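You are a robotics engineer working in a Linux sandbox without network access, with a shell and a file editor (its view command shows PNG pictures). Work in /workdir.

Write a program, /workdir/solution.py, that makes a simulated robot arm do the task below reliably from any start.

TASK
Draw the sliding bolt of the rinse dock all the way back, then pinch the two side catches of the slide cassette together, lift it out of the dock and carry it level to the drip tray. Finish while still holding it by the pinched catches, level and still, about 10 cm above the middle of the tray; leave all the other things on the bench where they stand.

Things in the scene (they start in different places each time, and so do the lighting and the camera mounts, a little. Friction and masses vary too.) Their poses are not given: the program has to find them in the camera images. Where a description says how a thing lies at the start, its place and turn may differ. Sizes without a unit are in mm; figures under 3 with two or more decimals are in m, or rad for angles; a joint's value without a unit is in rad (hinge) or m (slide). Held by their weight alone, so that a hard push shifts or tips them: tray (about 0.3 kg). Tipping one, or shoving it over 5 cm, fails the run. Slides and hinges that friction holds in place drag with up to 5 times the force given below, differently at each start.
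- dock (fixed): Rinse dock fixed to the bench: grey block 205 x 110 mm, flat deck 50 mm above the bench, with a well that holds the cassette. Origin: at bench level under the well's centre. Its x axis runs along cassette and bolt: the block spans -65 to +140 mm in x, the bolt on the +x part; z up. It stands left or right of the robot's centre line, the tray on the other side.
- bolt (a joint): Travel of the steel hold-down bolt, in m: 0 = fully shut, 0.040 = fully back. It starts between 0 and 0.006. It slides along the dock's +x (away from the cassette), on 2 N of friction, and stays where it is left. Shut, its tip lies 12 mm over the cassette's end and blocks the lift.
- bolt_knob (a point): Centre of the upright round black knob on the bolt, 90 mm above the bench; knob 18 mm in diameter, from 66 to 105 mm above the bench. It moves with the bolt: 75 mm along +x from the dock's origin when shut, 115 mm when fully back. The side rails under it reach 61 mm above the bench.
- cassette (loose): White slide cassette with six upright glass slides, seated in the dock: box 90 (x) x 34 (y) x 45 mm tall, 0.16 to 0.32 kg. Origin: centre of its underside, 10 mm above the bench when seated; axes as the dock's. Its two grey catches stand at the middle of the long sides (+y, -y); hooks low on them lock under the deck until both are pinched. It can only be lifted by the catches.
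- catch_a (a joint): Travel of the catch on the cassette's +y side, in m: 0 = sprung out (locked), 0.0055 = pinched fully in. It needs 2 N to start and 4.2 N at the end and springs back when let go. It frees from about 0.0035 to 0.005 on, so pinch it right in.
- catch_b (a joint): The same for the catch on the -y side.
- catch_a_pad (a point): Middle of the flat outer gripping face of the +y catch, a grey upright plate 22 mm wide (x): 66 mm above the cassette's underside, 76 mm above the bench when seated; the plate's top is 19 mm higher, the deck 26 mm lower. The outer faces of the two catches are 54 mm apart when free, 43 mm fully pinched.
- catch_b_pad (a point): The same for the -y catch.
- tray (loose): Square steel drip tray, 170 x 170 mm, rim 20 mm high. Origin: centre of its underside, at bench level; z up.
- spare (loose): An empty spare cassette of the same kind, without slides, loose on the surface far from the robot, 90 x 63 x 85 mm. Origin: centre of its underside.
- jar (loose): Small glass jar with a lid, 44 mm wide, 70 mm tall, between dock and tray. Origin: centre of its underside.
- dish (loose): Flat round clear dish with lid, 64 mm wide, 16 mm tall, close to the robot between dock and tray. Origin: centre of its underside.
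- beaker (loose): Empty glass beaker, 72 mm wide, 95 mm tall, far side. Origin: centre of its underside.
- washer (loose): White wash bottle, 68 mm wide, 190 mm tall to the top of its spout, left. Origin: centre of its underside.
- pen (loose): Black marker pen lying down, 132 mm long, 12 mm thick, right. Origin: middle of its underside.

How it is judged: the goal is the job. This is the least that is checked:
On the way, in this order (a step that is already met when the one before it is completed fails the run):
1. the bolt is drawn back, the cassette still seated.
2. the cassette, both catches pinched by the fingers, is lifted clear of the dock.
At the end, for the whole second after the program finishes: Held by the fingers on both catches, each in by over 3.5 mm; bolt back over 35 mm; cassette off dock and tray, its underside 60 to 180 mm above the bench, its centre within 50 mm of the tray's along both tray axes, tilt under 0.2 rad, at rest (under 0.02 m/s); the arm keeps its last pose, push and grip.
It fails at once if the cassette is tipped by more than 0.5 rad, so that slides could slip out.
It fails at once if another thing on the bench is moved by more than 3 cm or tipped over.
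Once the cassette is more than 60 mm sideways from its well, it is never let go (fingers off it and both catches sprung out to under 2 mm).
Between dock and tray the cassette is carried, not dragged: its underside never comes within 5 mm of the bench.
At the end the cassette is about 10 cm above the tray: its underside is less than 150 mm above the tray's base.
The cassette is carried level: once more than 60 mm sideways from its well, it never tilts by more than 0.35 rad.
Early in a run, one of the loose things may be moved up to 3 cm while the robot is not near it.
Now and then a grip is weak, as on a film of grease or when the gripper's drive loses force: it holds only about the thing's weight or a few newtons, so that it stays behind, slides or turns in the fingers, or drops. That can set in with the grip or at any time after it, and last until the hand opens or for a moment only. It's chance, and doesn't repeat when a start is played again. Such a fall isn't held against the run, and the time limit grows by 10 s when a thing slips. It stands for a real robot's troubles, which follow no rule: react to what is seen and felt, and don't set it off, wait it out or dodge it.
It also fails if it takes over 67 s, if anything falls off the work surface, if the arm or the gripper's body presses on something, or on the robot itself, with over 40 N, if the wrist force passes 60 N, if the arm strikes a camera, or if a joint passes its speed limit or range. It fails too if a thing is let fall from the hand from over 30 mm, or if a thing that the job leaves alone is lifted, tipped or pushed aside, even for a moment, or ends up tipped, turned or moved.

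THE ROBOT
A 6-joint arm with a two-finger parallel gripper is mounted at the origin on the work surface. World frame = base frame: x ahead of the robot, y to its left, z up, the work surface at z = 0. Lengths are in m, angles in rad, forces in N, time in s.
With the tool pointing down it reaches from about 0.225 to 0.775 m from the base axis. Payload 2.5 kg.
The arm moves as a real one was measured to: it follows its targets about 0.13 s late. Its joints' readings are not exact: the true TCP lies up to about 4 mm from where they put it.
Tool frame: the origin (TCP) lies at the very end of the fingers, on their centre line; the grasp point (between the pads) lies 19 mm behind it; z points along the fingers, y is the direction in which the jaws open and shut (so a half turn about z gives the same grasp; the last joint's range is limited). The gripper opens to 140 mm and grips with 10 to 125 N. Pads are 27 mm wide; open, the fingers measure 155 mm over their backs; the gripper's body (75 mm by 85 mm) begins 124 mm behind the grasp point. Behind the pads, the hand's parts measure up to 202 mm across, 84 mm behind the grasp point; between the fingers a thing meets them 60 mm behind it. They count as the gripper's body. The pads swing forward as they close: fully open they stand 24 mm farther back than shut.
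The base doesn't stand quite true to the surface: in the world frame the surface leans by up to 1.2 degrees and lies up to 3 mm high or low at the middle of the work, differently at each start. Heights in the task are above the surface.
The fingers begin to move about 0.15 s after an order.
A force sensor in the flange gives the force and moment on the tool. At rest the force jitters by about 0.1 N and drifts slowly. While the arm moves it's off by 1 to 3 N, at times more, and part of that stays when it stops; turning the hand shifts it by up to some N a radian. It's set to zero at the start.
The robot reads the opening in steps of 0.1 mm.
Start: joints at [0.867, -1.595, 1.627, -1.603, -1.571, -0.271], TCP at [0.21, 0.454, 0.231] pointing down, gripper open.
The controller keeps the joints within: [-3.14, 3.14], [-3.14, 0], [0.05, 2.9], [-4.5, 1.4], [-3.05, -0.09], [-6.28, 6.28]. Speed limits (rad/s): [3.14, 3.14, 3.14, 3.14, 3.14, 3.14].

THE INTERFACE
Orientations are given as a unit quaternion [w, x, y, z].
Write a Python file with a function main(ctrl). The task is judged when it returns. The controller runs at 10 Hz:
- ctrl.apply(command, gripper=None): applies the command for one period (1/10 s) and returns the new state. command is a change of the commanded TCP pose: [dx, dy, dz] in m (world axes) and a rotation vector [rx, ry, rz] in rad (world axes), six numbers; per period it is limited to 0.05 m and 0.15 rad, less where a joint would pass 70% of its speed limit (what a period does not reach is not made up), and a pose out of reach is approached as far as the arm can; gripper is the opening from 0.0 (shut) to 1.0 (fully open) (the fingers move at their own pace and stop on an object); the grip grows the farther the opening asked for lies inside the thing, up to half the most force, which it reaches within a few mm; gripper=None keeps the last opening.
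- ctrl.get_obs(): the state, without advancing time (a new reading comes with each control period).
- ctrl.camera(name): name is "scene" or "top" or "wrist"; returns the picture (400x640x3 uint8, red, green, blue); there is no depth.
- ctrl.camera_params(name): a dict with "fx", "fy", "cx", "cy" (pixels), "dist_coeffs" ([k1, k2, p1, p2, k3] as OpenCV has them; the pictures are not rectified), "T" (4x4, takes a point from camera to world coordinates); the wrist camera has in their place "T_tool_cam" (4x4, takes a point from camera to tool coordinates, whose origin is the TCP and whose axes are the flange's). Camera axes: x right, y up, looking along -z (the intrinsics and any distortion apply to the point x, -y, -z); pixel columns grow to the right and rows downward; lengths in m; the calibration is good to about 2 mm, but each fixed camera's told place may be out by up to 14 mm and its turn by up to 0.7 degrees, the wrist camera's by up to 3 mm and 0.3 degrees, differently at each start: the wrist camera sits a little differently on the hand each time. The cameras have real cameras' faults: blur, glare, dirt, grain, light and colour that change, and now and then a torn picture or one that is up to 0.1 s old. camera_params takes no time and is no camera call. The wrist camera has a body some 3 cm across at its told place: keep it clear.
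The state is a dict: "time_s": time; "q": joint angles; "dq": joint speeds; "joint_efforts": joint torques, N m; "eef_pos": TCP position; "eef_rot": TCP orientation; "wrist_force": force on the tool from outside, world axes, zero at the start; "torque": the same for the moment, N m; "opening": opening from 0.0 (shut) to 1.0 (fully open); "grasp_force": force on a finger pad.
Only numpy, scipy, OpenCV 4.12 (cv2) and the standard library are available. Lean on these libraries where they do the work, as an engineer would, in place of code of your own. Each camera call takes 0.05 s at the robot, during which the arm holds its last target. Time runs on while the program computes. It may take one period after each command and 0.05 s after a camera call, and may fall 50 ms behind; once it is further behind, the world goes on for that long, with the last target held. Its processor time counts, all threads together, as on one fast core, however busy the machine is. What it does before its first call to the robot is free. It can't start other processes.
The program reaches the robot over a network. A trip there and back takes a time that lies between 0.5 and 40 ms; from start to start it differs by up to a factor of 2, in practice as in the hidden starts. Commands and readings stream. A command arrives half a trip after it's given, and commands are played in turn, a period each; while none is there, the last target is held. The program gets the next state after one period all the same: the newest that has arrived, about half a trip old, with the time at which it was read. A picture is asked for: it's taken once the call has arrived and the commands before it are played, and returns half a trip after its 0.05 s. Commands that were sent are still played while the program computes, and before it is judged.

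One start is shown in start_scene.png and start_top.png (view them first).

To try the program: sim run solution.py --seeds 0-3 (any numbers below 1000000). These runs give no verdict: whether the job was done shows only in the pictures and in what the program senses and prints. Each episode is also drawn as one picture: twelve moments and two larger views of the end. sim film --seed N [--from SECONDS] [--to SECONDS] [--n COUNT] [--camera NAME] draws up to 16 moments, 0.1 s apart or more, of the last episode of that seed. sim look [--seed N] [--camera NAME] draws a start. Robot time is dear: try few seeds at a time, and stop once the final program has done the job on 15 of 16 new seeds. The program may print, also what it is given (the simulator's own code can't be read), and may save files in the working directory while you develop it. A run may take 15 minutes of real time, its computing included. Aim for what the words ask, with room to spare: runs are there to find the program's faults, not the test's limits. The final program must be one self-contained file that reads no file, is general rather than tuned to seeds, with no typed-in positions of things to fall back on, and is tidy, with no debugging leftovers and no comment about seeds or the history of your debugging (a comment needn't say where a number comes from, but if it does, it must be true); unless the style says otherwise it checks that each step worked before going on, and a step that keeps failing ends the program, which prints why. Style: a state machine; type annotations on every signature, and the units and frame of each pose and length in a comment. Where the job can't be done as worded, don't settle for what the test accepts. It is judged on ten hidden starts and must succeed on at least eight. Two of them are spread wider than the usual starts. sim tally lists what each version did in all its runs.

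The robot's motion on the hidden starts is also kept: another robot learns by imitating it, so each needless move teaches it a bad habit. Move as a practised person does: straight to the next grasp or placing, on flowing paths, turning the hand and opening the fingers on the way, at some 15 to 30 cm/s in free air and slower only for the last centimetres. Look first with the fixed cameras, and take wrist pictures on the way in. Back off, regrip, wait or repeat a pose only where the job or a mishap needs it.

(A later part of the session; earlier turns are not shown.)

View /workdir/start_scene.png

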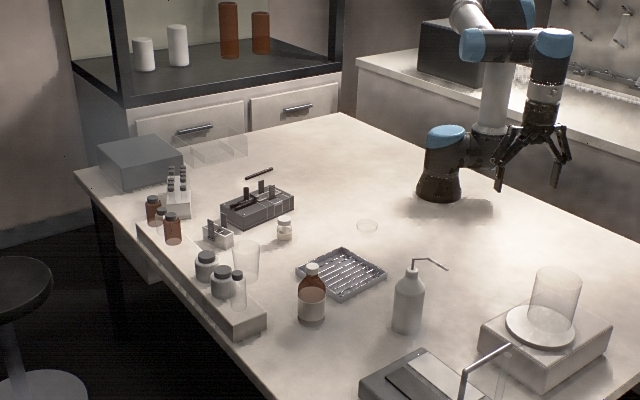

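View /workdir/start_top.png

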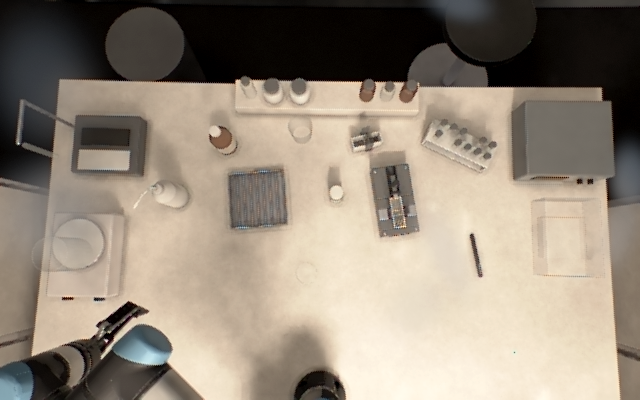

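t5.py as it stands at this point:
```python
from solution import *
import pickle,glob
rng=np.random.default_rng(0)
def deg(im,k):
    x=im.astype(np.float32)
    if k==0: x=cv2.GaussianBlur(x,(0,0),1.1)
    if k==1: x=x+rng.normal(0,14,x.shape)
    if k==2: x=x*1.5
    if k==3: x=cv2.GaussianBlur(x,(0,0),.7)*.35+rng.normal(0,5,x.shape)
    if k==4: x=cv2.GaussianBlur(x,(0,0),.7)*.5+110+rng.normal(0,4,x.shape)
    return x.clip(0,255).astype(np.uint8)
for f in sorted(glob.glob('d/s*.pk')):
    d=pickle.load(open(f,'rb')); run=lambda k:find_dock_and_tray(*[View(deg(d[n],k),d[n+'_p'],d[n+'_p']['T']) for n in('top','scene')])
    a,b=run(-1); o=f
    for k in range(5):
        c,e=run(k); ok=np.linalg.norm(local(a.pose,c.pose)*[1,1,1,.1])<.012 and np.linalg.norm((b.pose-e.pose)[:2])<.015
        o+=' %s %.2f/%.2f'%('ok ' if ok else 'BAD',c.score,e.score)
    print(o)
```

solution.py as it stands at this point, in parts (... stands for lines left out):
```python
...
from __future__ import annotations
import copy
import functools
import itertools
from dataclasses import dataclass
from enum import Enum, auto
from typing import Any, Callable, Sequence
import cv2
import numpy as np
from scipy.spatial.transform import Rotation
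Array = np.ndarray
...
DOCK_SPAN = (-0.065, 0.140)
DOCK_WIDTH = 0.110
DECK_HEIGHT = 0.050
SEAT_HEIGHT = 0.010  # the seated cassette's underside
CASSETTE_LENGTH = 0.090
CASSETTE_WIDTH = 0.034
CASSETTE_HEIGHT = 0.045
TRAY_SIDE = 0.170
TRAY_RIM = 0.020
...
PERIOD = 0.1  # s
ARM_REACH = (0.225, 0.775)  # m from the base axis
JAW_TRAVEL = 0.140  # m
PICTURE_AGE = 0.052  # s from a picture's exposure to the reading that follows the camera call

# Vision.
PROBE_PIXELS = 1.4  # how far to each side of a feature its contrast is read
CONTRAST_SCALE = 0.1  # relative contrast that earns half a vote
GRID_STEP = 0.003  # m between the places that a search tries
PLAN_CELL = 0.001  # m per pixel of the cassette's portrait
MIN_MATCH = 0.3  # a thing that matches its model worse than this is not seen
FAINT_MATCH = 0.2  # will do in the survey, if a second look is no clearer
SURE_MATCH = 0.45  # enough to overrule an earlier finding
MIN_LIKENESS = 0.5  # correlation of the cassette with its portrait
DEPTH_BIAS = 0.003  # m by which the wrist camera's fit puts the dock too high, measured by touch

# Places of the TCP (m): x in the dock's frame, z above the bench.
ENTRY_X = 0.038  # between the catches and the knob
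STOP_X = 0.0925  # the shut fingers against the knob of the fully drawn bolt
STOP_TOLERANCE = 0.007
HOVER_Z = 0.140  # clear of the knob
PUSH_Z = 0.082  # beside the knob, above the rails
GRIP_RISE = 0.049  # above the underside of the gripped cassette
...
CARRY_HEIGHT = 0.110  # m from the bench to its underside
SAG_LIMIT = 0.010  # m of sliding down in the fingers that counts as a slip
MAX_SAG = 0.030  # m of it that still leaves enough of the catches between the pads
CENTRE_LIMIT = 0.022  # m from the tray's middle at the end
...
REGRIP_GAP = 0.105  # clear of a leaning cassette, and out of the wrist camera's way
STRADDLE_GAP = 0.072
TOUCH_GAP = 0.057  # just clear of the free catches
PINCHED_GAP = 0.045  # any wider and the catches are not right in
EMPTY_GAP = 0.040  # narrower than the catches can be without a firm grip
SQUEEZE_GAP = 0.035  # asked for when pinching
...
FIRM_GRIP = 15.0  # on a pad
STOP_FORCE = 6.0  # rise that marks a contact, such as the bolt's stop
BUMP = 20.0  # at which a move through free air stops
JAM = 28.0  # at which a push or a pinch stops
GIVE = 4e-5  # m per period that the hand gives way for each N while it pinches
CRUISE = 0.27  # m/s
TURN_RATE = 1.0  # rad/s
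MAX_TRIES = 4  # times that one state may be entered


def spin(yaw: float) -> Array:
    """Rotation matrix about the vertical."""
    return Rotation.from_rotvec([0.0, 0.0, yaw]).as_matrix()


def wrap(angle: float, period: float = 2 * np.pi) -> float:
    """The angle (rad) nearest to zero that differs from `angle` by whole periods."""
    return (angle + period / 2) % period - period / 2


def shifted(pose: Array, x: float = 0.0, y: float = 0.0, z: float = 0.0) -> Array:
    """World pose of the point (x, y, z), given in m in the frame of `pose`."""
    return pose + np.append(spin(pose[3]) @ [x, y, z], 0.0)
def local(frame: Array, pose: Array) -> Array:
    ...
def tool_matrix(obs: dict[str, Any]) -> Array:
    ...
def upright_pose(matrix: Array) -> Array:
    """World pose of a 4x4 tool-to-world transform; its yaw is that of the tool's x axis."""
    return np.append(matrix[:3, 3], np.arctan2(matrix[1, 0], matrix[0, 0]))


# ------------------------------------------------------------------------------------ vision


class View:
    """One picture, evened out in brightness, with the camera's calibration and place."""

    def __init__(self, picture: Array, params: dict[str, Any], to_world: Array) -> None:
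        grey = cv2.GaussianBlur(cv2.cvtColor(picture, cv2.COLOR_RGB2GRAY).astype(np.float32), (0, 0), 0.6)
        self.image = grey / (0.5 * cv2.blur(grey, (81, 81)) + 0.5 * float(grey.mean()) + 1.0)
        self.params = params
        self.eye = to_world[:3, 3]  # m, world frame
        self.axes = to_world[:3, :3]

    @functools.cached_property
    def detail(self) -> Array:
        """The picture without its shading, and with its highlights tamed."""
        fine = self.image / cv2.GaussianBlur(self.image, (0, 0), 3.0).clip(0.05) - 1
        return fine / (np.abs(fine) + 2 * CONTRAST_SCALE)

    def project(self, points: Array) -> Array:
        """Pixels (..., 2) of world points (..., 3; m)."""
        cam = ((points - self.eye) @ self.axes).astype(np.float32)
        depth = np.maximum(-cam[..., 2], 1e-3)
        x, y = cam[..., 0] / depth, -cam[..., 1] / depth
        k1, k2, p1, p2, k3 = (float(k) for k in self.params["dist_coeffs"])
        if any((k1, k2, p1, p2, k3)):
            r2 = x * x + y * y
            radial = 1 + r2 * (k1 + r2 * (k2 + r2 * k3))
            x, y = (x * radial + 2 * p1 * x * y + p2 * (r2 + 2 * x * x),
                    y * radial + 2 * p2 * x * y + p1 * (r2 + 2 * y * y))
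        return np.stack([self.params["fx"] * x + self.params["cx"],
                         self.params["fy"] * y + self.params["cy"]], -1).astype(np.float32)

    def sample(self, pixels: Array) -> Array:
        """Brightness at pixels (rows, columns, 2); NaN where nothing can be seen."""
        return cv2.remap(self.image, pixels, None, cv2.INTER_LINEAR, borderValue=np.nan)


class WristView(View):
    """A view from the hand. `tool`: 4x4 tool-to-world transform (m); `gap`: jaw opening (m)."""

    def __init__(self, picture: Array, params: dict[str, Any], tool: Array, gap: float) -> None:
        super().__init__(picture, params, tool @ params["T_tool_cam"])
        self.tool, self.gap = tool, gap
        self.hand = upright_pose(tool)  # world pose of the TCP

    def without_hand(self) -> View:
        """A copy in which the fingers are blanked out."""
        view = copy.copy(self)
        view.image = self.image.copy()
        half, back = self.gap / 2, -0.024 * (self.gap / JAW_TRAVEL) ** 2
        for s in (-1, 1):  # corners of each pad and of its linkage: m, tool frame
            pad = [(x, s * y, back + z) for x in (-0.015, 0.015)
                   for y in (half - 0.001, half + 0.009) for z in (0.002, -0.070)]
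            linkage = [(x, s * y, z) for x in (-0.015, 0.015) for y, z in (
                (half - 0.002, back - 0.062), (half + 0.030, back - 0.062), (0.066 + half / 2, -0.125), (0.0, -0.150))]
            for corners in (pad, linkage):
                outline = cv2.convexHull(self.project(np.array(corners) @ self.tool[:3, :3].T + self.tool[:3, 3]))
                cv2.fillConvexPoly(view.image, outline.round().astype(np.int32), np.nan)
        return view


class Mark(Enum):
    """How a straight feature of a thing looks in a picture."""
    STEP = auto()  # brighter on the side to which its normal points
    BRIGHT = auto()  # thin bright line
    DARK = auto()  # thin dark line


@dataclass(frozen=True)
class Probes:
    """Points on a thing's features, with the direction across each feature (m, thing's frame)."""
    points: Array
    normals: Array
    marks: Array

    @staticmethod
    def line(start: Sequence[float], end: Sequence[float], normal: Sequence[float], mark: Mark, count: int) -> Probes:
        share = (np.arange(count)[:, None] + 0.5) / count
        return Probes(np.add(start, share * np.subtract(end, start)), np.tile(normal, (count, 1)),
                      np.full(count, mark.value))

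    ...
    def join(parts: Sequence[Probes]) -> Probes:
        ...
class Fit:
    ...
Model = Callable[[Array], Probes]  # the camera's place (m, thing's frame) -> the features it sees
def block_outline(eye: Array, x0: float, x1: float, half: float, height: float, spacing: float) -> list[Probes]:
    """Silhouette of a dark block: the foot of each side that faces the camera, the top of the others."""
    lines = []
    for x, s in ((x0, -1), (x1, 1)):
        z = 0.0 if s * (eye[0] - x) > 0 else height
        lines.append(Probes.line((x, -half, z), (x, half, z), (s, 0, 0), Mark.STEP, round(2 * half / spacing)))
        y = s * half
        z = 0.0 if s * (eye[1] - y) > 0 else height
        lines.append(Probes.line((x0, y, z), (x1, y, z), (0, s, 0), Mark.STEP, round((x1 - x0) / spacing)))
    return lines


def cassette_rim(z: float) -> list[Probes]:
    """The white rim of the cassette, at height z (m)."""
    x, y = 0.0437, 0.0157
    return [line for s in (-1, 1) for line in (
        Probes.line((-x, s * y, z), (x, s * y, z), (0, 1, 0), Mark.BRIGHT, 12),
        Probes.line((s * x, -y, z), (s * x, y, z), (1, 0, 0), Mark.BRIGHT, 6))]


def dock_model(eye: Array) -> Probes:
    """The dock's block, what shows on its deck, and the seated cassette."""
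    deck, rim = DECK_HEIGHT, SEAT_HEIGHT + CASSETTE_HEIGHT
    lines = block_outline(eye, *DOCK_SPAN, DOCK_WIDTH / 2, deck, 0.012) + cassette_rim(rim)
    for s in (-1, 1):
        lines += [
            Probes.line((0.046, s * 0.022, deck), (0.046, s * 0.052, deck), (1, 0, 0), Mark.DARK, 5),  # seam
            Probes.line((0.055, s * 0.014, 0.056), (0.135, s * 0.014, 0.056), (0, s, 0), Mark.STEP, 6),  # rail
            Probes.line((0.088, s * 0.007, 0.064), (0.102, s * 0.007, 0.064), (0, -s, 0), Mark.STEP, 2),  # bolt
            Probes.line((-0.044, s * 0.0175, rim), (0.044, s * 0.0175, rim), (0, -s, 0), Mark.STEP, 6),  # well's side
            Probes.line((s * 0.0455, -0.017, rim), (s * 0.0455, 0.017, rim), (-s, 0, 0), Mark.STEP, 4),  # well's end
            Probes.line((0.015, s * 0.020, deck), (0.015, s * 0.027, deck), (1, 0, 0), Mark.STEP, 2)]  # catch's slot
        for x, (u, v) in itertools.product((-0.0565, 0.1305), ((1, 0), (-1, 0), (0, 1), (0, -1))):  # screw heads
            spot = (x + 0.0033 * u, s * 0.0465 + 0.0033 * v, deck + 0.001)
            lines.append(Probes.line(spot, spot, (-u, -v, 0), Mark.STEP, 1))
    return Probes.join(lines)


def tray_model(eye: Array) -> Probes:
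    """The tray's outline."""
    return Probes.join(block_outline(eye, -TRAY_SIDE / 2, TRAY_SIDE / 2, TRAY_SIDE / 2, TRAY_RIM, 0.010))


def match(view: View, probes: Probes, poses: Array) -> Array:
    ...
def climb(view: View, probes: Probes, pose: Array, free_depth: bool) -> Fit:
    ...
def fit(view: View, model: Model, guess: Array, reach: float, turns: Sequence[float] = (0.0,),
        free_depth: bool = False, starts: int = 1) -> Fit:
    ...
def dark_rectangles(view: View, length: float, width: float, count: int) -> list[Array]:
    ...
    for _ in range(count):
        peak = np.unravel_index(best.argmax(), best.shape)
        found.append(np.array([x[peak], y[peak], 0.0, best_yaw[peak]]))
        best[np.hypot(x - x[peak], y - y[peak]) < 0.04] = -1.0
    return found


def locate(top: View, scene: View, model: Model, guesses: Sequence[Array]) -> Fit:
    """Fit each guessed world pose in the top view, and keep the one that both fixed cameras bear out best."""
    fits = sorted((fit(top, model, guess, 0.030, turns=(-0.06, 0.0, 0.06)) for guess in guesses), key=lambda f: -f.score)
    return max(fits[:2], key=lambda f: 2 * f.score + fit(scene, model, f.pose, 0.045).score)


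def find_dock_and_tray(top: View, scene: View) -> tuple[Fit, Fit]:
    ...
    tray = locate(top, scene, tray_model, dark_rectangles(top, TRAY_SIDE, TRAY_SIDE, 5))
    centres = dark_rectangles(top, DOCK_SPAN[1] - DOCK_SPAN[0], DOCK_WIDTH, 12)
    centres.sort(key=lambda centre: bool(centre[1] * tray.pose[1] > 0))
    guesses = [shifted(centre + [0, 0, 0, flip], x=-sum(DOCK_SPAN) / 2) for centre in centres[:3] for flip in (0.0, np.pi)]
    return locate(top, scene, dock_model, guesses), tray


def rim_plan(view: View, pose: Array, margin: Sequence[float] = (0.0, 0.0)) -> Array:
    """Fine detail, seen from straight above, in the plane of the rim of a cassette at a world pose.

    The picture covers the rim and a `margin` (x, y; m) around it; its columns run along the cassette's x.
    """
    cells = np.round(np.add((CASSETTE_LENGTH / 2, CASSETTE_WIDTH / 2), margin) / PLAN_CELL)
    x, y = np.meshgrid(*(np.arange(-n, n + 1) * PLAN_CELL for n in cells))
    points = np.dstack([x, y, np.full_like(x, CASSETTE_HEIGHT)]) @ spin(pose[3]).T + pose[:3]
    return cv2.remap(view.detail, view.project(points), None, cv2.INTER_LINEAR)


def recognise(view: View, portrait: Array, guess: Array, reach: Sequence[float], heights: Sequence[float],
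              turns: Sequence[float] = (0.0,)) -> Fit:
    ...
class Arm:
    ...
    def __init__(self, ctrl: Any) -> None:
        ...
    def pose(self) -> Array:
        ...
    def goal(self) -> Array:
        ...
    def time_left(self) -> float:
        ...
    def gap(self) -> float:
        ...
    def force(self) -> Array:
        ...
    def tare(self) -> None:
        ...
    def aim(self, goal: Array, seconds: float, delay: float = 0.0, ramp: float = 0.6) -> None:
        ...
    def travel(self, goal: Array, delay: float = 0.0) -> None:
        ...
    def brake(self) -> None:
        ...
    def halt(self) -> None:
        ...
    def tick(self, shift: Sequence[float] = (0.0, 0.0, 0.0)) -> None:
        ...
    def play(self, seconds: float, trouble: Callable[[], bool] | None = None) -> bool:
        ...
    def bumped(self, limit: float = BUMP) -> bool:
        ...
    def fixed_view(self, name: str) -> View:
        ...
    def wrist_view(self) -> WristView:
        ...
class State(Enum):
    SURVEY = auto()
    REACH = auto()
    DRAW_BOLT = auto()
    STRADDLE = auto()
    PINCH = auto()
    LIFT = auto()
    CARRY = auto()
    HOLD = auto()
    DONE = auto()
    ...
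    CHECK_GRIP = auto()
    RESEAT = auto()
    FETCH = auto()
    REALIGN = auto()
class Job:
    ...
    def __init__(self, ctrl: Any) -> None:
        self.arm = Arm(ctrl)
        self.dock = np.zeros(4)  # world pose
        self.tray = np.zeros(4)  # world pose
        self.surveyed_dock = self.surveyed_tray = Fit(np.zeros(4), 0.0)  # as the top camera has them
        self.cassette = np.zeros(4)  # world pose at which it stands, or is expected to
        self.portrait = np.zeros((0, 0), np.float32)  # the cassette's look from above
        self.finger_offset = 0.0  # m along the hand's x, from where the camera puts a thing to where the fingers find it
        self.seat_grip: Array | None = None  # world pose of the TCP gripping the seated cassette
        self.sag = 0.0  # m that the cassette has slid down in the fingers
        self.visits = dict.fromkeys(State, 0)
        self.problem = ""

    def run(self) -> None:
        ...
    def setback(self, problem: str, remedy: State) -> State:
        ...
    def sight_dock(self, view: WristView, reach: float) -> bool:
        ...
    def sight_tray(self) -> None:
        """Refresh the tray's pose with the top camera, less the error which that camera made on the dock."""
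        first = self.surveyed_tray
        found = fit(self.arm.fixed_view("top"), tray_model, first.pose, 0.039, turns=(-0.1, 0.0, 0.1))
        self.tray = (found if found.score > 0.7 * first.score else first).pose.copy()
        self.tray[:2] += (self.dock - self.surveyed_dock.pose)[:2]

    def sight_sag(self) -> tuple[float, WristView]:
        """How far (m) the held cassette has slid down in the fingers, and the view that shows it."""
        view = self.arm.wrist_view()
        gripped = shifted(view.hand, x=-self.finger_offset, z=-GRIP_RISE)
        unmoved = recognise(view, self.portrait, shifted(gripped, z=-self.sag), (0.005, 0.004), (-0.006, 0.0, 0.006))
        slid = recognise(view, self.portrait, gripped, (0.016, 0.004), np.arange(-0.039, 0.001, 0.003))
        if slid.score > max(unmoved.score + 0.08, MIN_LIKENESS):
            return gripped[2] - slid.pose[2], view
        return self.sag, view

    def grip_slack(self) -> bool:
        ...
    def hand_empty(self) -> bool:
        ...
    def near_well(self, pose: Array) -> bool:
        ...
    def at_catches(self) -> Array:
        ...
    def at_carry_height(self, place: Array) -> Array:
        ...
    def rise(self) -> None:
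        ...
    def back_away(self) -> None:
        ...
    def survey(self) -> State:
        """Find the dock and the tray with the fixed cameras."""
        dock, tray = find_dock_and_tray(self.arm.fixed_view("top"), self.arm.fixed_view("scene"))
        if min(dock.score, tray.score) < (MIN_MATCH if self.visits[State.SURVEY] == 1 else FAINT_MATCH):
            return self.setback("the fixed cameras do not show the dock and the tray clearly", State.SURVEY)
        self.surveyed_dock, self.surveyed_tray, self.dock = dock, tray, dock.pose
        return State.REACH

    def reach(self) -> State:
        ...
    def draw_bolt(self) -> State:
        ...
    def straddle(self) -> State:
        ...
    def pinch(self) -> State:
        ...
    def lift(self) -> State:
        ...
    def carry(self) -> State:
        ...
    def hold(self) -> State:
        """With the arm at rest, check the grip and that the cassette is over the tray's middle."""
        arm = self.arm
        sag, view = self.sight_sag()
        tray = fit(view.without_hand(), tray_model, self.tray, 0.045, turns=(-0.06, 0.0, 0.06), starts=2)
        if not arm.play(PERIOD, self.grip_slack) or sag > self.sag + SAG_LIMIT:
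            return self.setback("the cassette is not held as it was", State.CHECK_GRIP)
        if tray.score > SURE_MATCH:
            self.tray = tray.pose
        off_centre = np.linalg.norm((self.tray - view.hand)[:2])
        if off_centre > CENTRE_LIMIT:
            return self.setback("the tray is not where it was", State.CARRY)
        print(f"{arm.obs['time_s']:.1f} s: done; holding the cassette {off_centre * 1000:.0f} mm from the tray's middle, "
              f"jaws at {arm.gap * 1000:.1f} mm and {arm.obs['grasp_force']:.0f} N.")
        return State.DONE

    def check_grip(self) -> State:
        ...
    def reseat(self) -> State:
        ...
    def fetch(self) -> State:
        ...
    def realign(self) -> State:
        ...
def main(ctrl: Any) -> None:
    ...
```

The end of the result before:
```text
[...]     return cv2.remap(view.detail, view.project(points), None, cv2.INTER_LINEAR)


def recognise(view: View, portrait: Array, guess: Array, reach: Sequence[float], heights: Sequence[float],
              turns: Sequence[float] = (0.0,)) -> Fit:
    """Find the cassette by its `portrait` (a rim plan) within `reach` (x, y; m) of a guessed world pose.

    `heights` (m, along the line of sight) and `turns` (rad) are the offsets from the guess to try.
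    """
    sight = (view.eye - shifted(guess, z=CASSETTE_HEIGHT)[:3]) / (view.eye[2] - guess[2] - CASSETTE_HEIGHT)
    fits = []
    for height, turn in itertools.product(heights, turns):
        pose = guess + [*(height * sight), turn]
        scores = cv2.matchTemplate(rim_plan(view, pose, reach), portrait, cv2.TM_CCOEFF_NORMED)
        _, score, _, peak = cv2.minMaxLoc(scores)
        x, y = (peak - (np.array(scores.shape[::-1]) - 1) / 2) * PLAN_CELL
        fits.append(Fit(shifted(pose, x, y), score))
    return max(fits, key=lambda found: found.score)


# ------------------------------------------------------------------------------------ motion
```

```bash
cd /workdir; python3 - <<'E'
s=open('solution.py').read()
def rep(a,b):
    global s
    assert a in s,a
    s=s.replace(a,b)
a=s.index("def locate"); b=s.index("def rim_plan")
s=s[:a]+'''def find_tray(top: View, scene: View) -> Fit:
    """The tray, from the fixed cameras. Either may propose it, since glare can wash it out in the other."""
    fits = []
    for first, second in ((top, scene), (scene, top)):
        proposal = max((fit(first, tray_model, guess, 0.024, turns=(-0.06, 0.0, 0.06))
                        for guess in dark_rectangles(first, TRAY_SIDE, TRAY_SIDE, 4)), key=lambda found: found.score)
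        check = fit(second, tray_model, proposal.pose, 0.048)
        in_top, in_scene = (proposal, check) if first is top else (check, proposal)
        fits.append(Fit((in_top if in_top.score > FAINT_MATCH else in_scene).pose, (in_top.score + in_scene.score) / 2))
    return max(fits, key=lambda found: found.score)


def find_dock(top: View, tray: Array) -> Fit:
    """The dock, from the top camera, across the robot's centre line from the tray's world pose."""
    centres = dark_rectangles(top, DOCK_SPAN[1] - DOCK_SPAN[0], DOCK_WIDTH, 12)
    centres.sort(key=lambda centre: bool(centre[1] * tray[1] > 0))
    guesses = [shifted(centre + [0, 0, 0, flip], x=-sum(DOCK_SPAN) / 2) for centre in centres[:3] for flip in (0.0, np.pi)]
    return max((fit(top, dock_model, guess, 0.030, turns=(-0.06, 0.0, 0.06)) for guess in guesses),
               key=lambda found: found.score)


'''+s[b:]
rep('''        dock, tray = find_dock_and_tray(self.arm.fixed_view("top"), self.arm.fixed_view("scene"))
''','''        top = self.arm.fixed_view("top")
        tray = find_tray(top, self.arm.fixed_view("scene"))
        dock = find_dock(top, tray.pose)
''')
rep("self.surveyed_dock, self.surveyed_tray, self.dock = dock, tray, dock.pose","self.surveyed_dock, self.surveyed_tray, self.dock = dock.pose, tray.pose, dock.pose")
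rep("Fit(np.zeros(4), 0.0)  # as the top camera has them","np.zeros(4)  # world poses as the fixed cameras have them")
a=s.index("        first = self.surveyed_tray"); b=s.index("    def sight_sag")
s=s[:a]+'''        found = fit(self.arm.fixed_view("top"), tray_model, self.surveyed_tray, 0.039, turns=(-0.1, 0.0, 0.1))
        seen = found.pose if found.score > MIN_MATCH else self.surveyed_tray
        self.tray = seen + (self.dock - self.surveyed_dock) * [1, 1, 0, 0]

'''+s[b:]
rep("tray_model, self.tray, 0.045, turns","tray_model, self.tray, 0.066, turns")
rep("FAINT_MATCH = 0.2  # will do in the survey, if a second look is no clearer","FAINT_MATCH = 0.2  # will do in the survey, where nothing clearer is to be had")
rep('''def wrap(angle: float, period: float = 2 * np.pi) -> float:
    """The angle (rad) nearest to zero that differs from `angle` by whole periods."""
    return (angle + period / 2) % period - period / 2''','''def wrap(angle: float) -> float:
    """The same angle, between -pi and pi (rad)."""
    return (angle + np.pi) % (2 * np.pi) - np.pi''')
rep("mark: Mark, count: int) -> Probes:\n","mark: Mark, count: int) -> Probes:\n        \"\"\"`count` probes along a straight feature from `start` to `end` (m, thing's frame).\"\"\"\n")
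rep('''    """Silhouette of a dark block: the foot of each side that faces the camera, the top of the others."""''','''    """Silhouette of a dark block: the foot of each side that faces the camera, the top of the others.

    The block spans x0 to x1, y = +-half and z = 0 to height; `eye` is the camera's place (m, block's frame).
    """''')
rep('at height z (m)."""','at height z (m, in the frame of the cassette or its dock)."""')
rep('and the seated cassette."""','and the seated cassette (m, dock\'s frame)."""'); rep('''"""The tray's outline."""''','''"""The tray's outline (m, tray's frame)."""''')
open('solution.py','w').write(s)
t=open('t5.py').read().replace("rng=","def find_dock_and_tray(a,b):\n    t=find_tray(a,b); return find_dock(a,t.pose),t\nrng=",1).replace("o+=' %s %.2f/%.2f'%('ok ' if ok else 'BAD',c.score,e.score)","o+=' %s %.2f/%.2f %2.0f'%('ok ' if ok else 'BAD',c.score,e.score,1e3*np.linalg.norm((b.pose-e.pose)[:2]))").replace("o=f","o=str(a.pose.round(2))+str(b.pose.round(2))")
open('t5.py','w').write(t)
E
time OMP_NUM_THREADS=1 python3 t5.py; python3 -m pyflakes solution.py 2>&1 | head -3
```

```text
[ 0.5   0.25  0.   -0.4 ][ 0.41 -0.18  0.    0.09] ok  0.29/0.62  1 ok  0.40/0.67  1 ok  0.37/0.69  0 ok  0.35/0.65  1 ok  0.22/0.45  0
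[ 0.47 -0.24  0.    0.07][ 0.51  0.18  0.   -0.15] ok  0.34/0.68  0 ok  0.46/0.68  0 ok  0.48/0.67  0 ok  0.41/0.69  0 ok  0.27/0.50  1
[ 0.56 -0.19  0.    0.36][ 0.36  0.3   0.   -0.01] ok  0.32/0.66  8 ok  0.47/0.69  0 ok  0.48/0.60  6 ok  0.38/0.67  0 ok  0.25/0.51  6
[ 0.53  0.28  0.   -0.34][ 0.47 -0.24  0.   -0.16] ok  0.36/0.73  0 ok  0.50/0.77  1 ok  0.53/0.74  0 ok  0.42/0.75  0 ok  0.28/0.58  0
[ 0.6   0.21  0.   -0.34][ 0.49 -0.24  0.   -0.15] ok  0.38/0.74  1 ok  0.49/0.78  0 ok  0.51/0.74  0 ok  0.42/0.76  1 ok  0.31/0.57  0
[ 0.56 -0.23  0.   -0.18][ 0.53  0.16  0.   -0.19] ok  0.42/0.76  1 ok  0.55/0.78  1 ok  0.49/0.71  1 ok  0.48/0.77  0 ok  0.34/0.60  0
[0.5  0.29 0.   0.24][ 0.55 -0.31  0.   -0.04] ok  0.40/0.73 10 ok  0.55/0.75 10 ok  0.55/0.70  0 ok  0.48/0.74  9 ok  0.28/0.56 10
[ 0.45 -0.21  0.   -0.21][0.57 0.21 0.   0.13] ok  0.42/0.67  2 ok  0.55/0.72  0 ok  0.58/0.71  0 ok  0.49/0.69  1 ok  0.33/0.51  0
[ 0.6  0.1  0.  -0.1][ 0.61 -0.29  0.   -0.04] ok  0.39/0.70 10 ok  0.53/0.74  1 ok  0.57/0.71  1 ok  0.48/0.71  0 ok  0.32/0.54  1
[ 0.33  0.28  0.   -0.37][ 0.41 -0.2   0.   -0.15] ok  0.29/0.49  1 ok  0.45/0.50  1 BAD 0.26/0.38 22 ok  0.38/0.51  1 BAD 0.27/0.38 20
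[ 0.56 -0.08  0.    0.21][0.46 0.25 0.   0.15] ok  0.32/0.52  0 ok  0.41/0.58  0 BAD 0.12/0.33 23 ok  0.37/0.55  0 ok  0.28/0.40  0
[ 0.61  0.24  0.   -0.29][ 0.55 -0.21  0.    0.14] ok  0.37/0.71  1 ok  0.51/0.75  0 ok  0.52/0.76  0 ok  0.43/0.73  1 ok  0.30/0.52  1

real	0m20.310s
user	0m19.375s
sys	0m2.519s
```

```bash
cd /workdir; sim run solution.py --seeds 100-107
```

```text
seed 100: ran (12.54 s, 0.42 s of it while the program computed)
  peaks (forces smoothed over 0.04 s; joint_speed as a share of its limit): {'wrist_N': 23.26, 'joint_speed': 0.2}
  printed:
    11.2 s: done; holding the cassette 2 mm from the tray's middle, jaws at 36.6 mm and 43 N.
seed 101: ran (12.4 s, 0.3 s of it while the program computed)
  peaks (forces smoothed over 0.04 s; joint_speed as a share of its limit): {'wrist_N': 28.69, 'joint_speed': 0.22}
  printed:
    11.1 s: done; holding the cassette 6 mm from the tray's middle, jaws at 36.6 mm and 42 N.
seed 102: ran (11.64 s, 0.32 s of it while the program computed)
  peaks (forces smoothed over 0.04 s; joint_speed as a share of its limit): {'wrist_N': 25.65, 'joint_speed': 0.19}
  printed:
    10.3 s: done; holding the cassette 3 mm from the tray's middle, jaws at 36.6 mm and 44 N.
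seed 103: ran (12.17 s, 0.31 s of it while the program computed)
  peaks (forces smoothed over 0.04 s; joint_speed as a share of its limit): {'wrist_N': 21.13, 'joint_speed': 0.23}
  printed:
    10.8 s: done; holding the cassette 10 mm from the tray's middle, jaws at 36.6 mm and 44 N.
seed 104: ran (12.02 s, 0.32 s of it while the program computed)
  peaks (forces smoothed over 0.04 s; joint_speed as a share of its limit): {'wrist_N': 25.51, 'joint_speed': 0.18}
  printed:
    10.7 s: done; holding the cassette 9 mm from the tray's middle, jaws at 36.6 mm and 43 N.
seed 105: ran (12.42 s, 0.38 s of it while the program computed)
  peaks (forces smoothed over 0.04 s; joint_speed as a share of its limit): {'wrist_N': 28.8, 'joint_speed': 0.19}
  printed:
    11.1 s: done; holding the cassette 11 mm from the tray's middle, jaws at 36.6 mm and 44 N.
seed 106: ran (12.42 s, 0.23 s of it while the program computed)
  peaks (forces smoothed over 0.04 s; joint_speed as a share of its limit): {'wrist_N': 22.82, 'joint_speed': 0.23}
  printed:
    11.1 s: done; holding the cassette 6 mm from the tray's middle, jaws at 36.6 mm and 43 N.
seed 107: ran (12.32 s, 0.23 s of it while the program computed)
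  peaks (forces smoothed over 0.04 s; joint_speed as a share of its limit): {'wrist_N': 27.67, 'joint_speed': 0.19}
  printed:
    11.0 s: done; holding the cassette 14 mm from the tray's middle, jaws at 36.6 mm and 44 N.
seed 100 drawn, picture: /workdir/pics/film_53_100.png
seed 101 drawn, picture: /workdir/pics/film_53_101.png
seed 102 drawn, picture: /workdir/pics/film_53_102.png
seed 103 drawn, picture: /workdir/pics/film_53_103.png
seed 104 drawn, picture: /workdir/pics/film_53_104.png
seed 105 drawn, picture: /workdir/pics/film_53_105.png
seed 106 drawn, picture: /workdir/pics/film_53_106.png
seed 107 drawn, picture: /workdir/pics/film_53_107.png
8 run
```

```bash
cd /workdir; sim run solution.py --seeds 108-115 | grep -v drawn; sim tally | tail -3; python3 - <<'E'
import cv2,glob,numpy as np
ims=[cv2.imread(glob.glob(f'pics/film_*_{s}.png')[-1]) for s in range(100,116)]
t=[np.hstack([i[715:1035,160:460],cv2.resize(i[450:675,900:1140],(341,320))]) for i in ims]
t=[cv2.resize(x,None,fx=.8,fy=.8,interpolation=cv2.INTER_AREA) for x in t]
cv2.imwrite('a.png',np.vstack([np.hstack(t[i:i+4]) for i in range(0,16,4)]))
E
```

View /workdir/a.png

```text
seed 108: ran (12.59 s, 0.3 s of it while the program computed)
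  peaks (forces smoothed over 0.04 s; joint_speed as a share of its limit): {'wrist_N': 28.37, 'joint_speed': 0.17}
  printed:
    11.3 s: done; holding the cassette 7 mm from the tray's middle, jaws at 36.6 mm and 44 N.
seed 109: ran (28.62 s, 0.39 s of it while the program computed)
  peaks (forces smoothed over 0.04 s; joint_speed as a share of its limit): {'wrist_N': 27.28, 'joint_speed': 0.25}
  printed:
    8.3 s: the closing fingers jammed; next: FETCH.
    13.6 s: the closing fingers jammed; next: FETCH.
    18.8 s: the closing fingers jammed; next: FETCH.
    24.0 s: the closing fingers jammed; next: FETCH.
    Giving up after 4 tries at PINCH: the closing fingers jammed.
seed 110: ran (12.32 s, 0.3 s of it while the program computed)
  peaks (forces smoothed over 0.04 s; joint_speed as a share of its limit): {'wrist_N': 37.9, 'joint_speed': 0.24}
  printed:
    11.0 s: done; holding the cassette 5 mm from the tray's middle, jaws at 36.5 mm and 41 N.
seed 111: ran (12.2 s, 0.33 s of it while the program computed)
  peaks (forces smoothed over 0.04 s; joint_speed as a share of its limit): {'wrist_N': 39.32, 'joint_speed': 0.19}
  printed:
    10.9 s: done; holding the cassette 9 mm from the tray's middle, jaws at 36.6 mm and 42 N.
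seed 112: ran (12.34 s, 0.55 s of it while the program computed)
  peaks (forces smoothed over 0.04 s; joint_speed as a share of its limit): {'wrist_N': 20.18, 'joint_speed': 0.19}
  printed:
    0.0 s: the fixed cameras do not show the dock and the tray clearly; next: SURVEY.
    11.0 s: done; holding the cassette 7 mm from the tray's middle, jaws at 36.6 mm and 43 N.
seed 113: ran (11.78 s, 0.38 s of it while the program computed)
  peaks (forces smoothed over 0.04 s; joint_speed as a share of its limit): {'wrist_N': 21.66, 'joint_speed': 0.18}
  printed:
    10.5 s: done; holding the cassette 10 mm from the tray's middle, jaws at 36.6 mm and 43 N.
seed 114: ran (13.23 s, 0.3 s of it while the program computed)
  peaks (forces smoothed over 0.04 s; joint_speed as a share of its limit): {'wrist_N': 17.47, 'joint_speed': 0.25}
  printed:
    11.9 s: done; holding the cassette 6 mm from the tray's middle, jaws at 36.6 mm and 44 N.
seed 115: stopped at 4.88 s: the force at the wrist passed 60 N (4.88 s, 0.25 s of it while the program computed)
  peaks (forces smoothed over 0.04 s; joint_speed as a share of its limit): {'wrist_N': 61.86, 'joint_speed': 0.3}
8 run
version 8, dev.py: 4 runs, on seeds 2-5; peak wrist force 46 N, highest fall 2 mm, largest shift of a thing to be left alone 0 mm
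version 9, dev.py: 6 runs, on seeds 6-11; peak wrist force 31 N, highest fall 0 mm, largest shift of a thing to be left alone 0 mm
version 10, solution.py as it stands: 16 runs, on seeds 100-115; peak wrist force 62 N, highest fall 0 mm, largest shift of a thing to be left alone 0 mm
```

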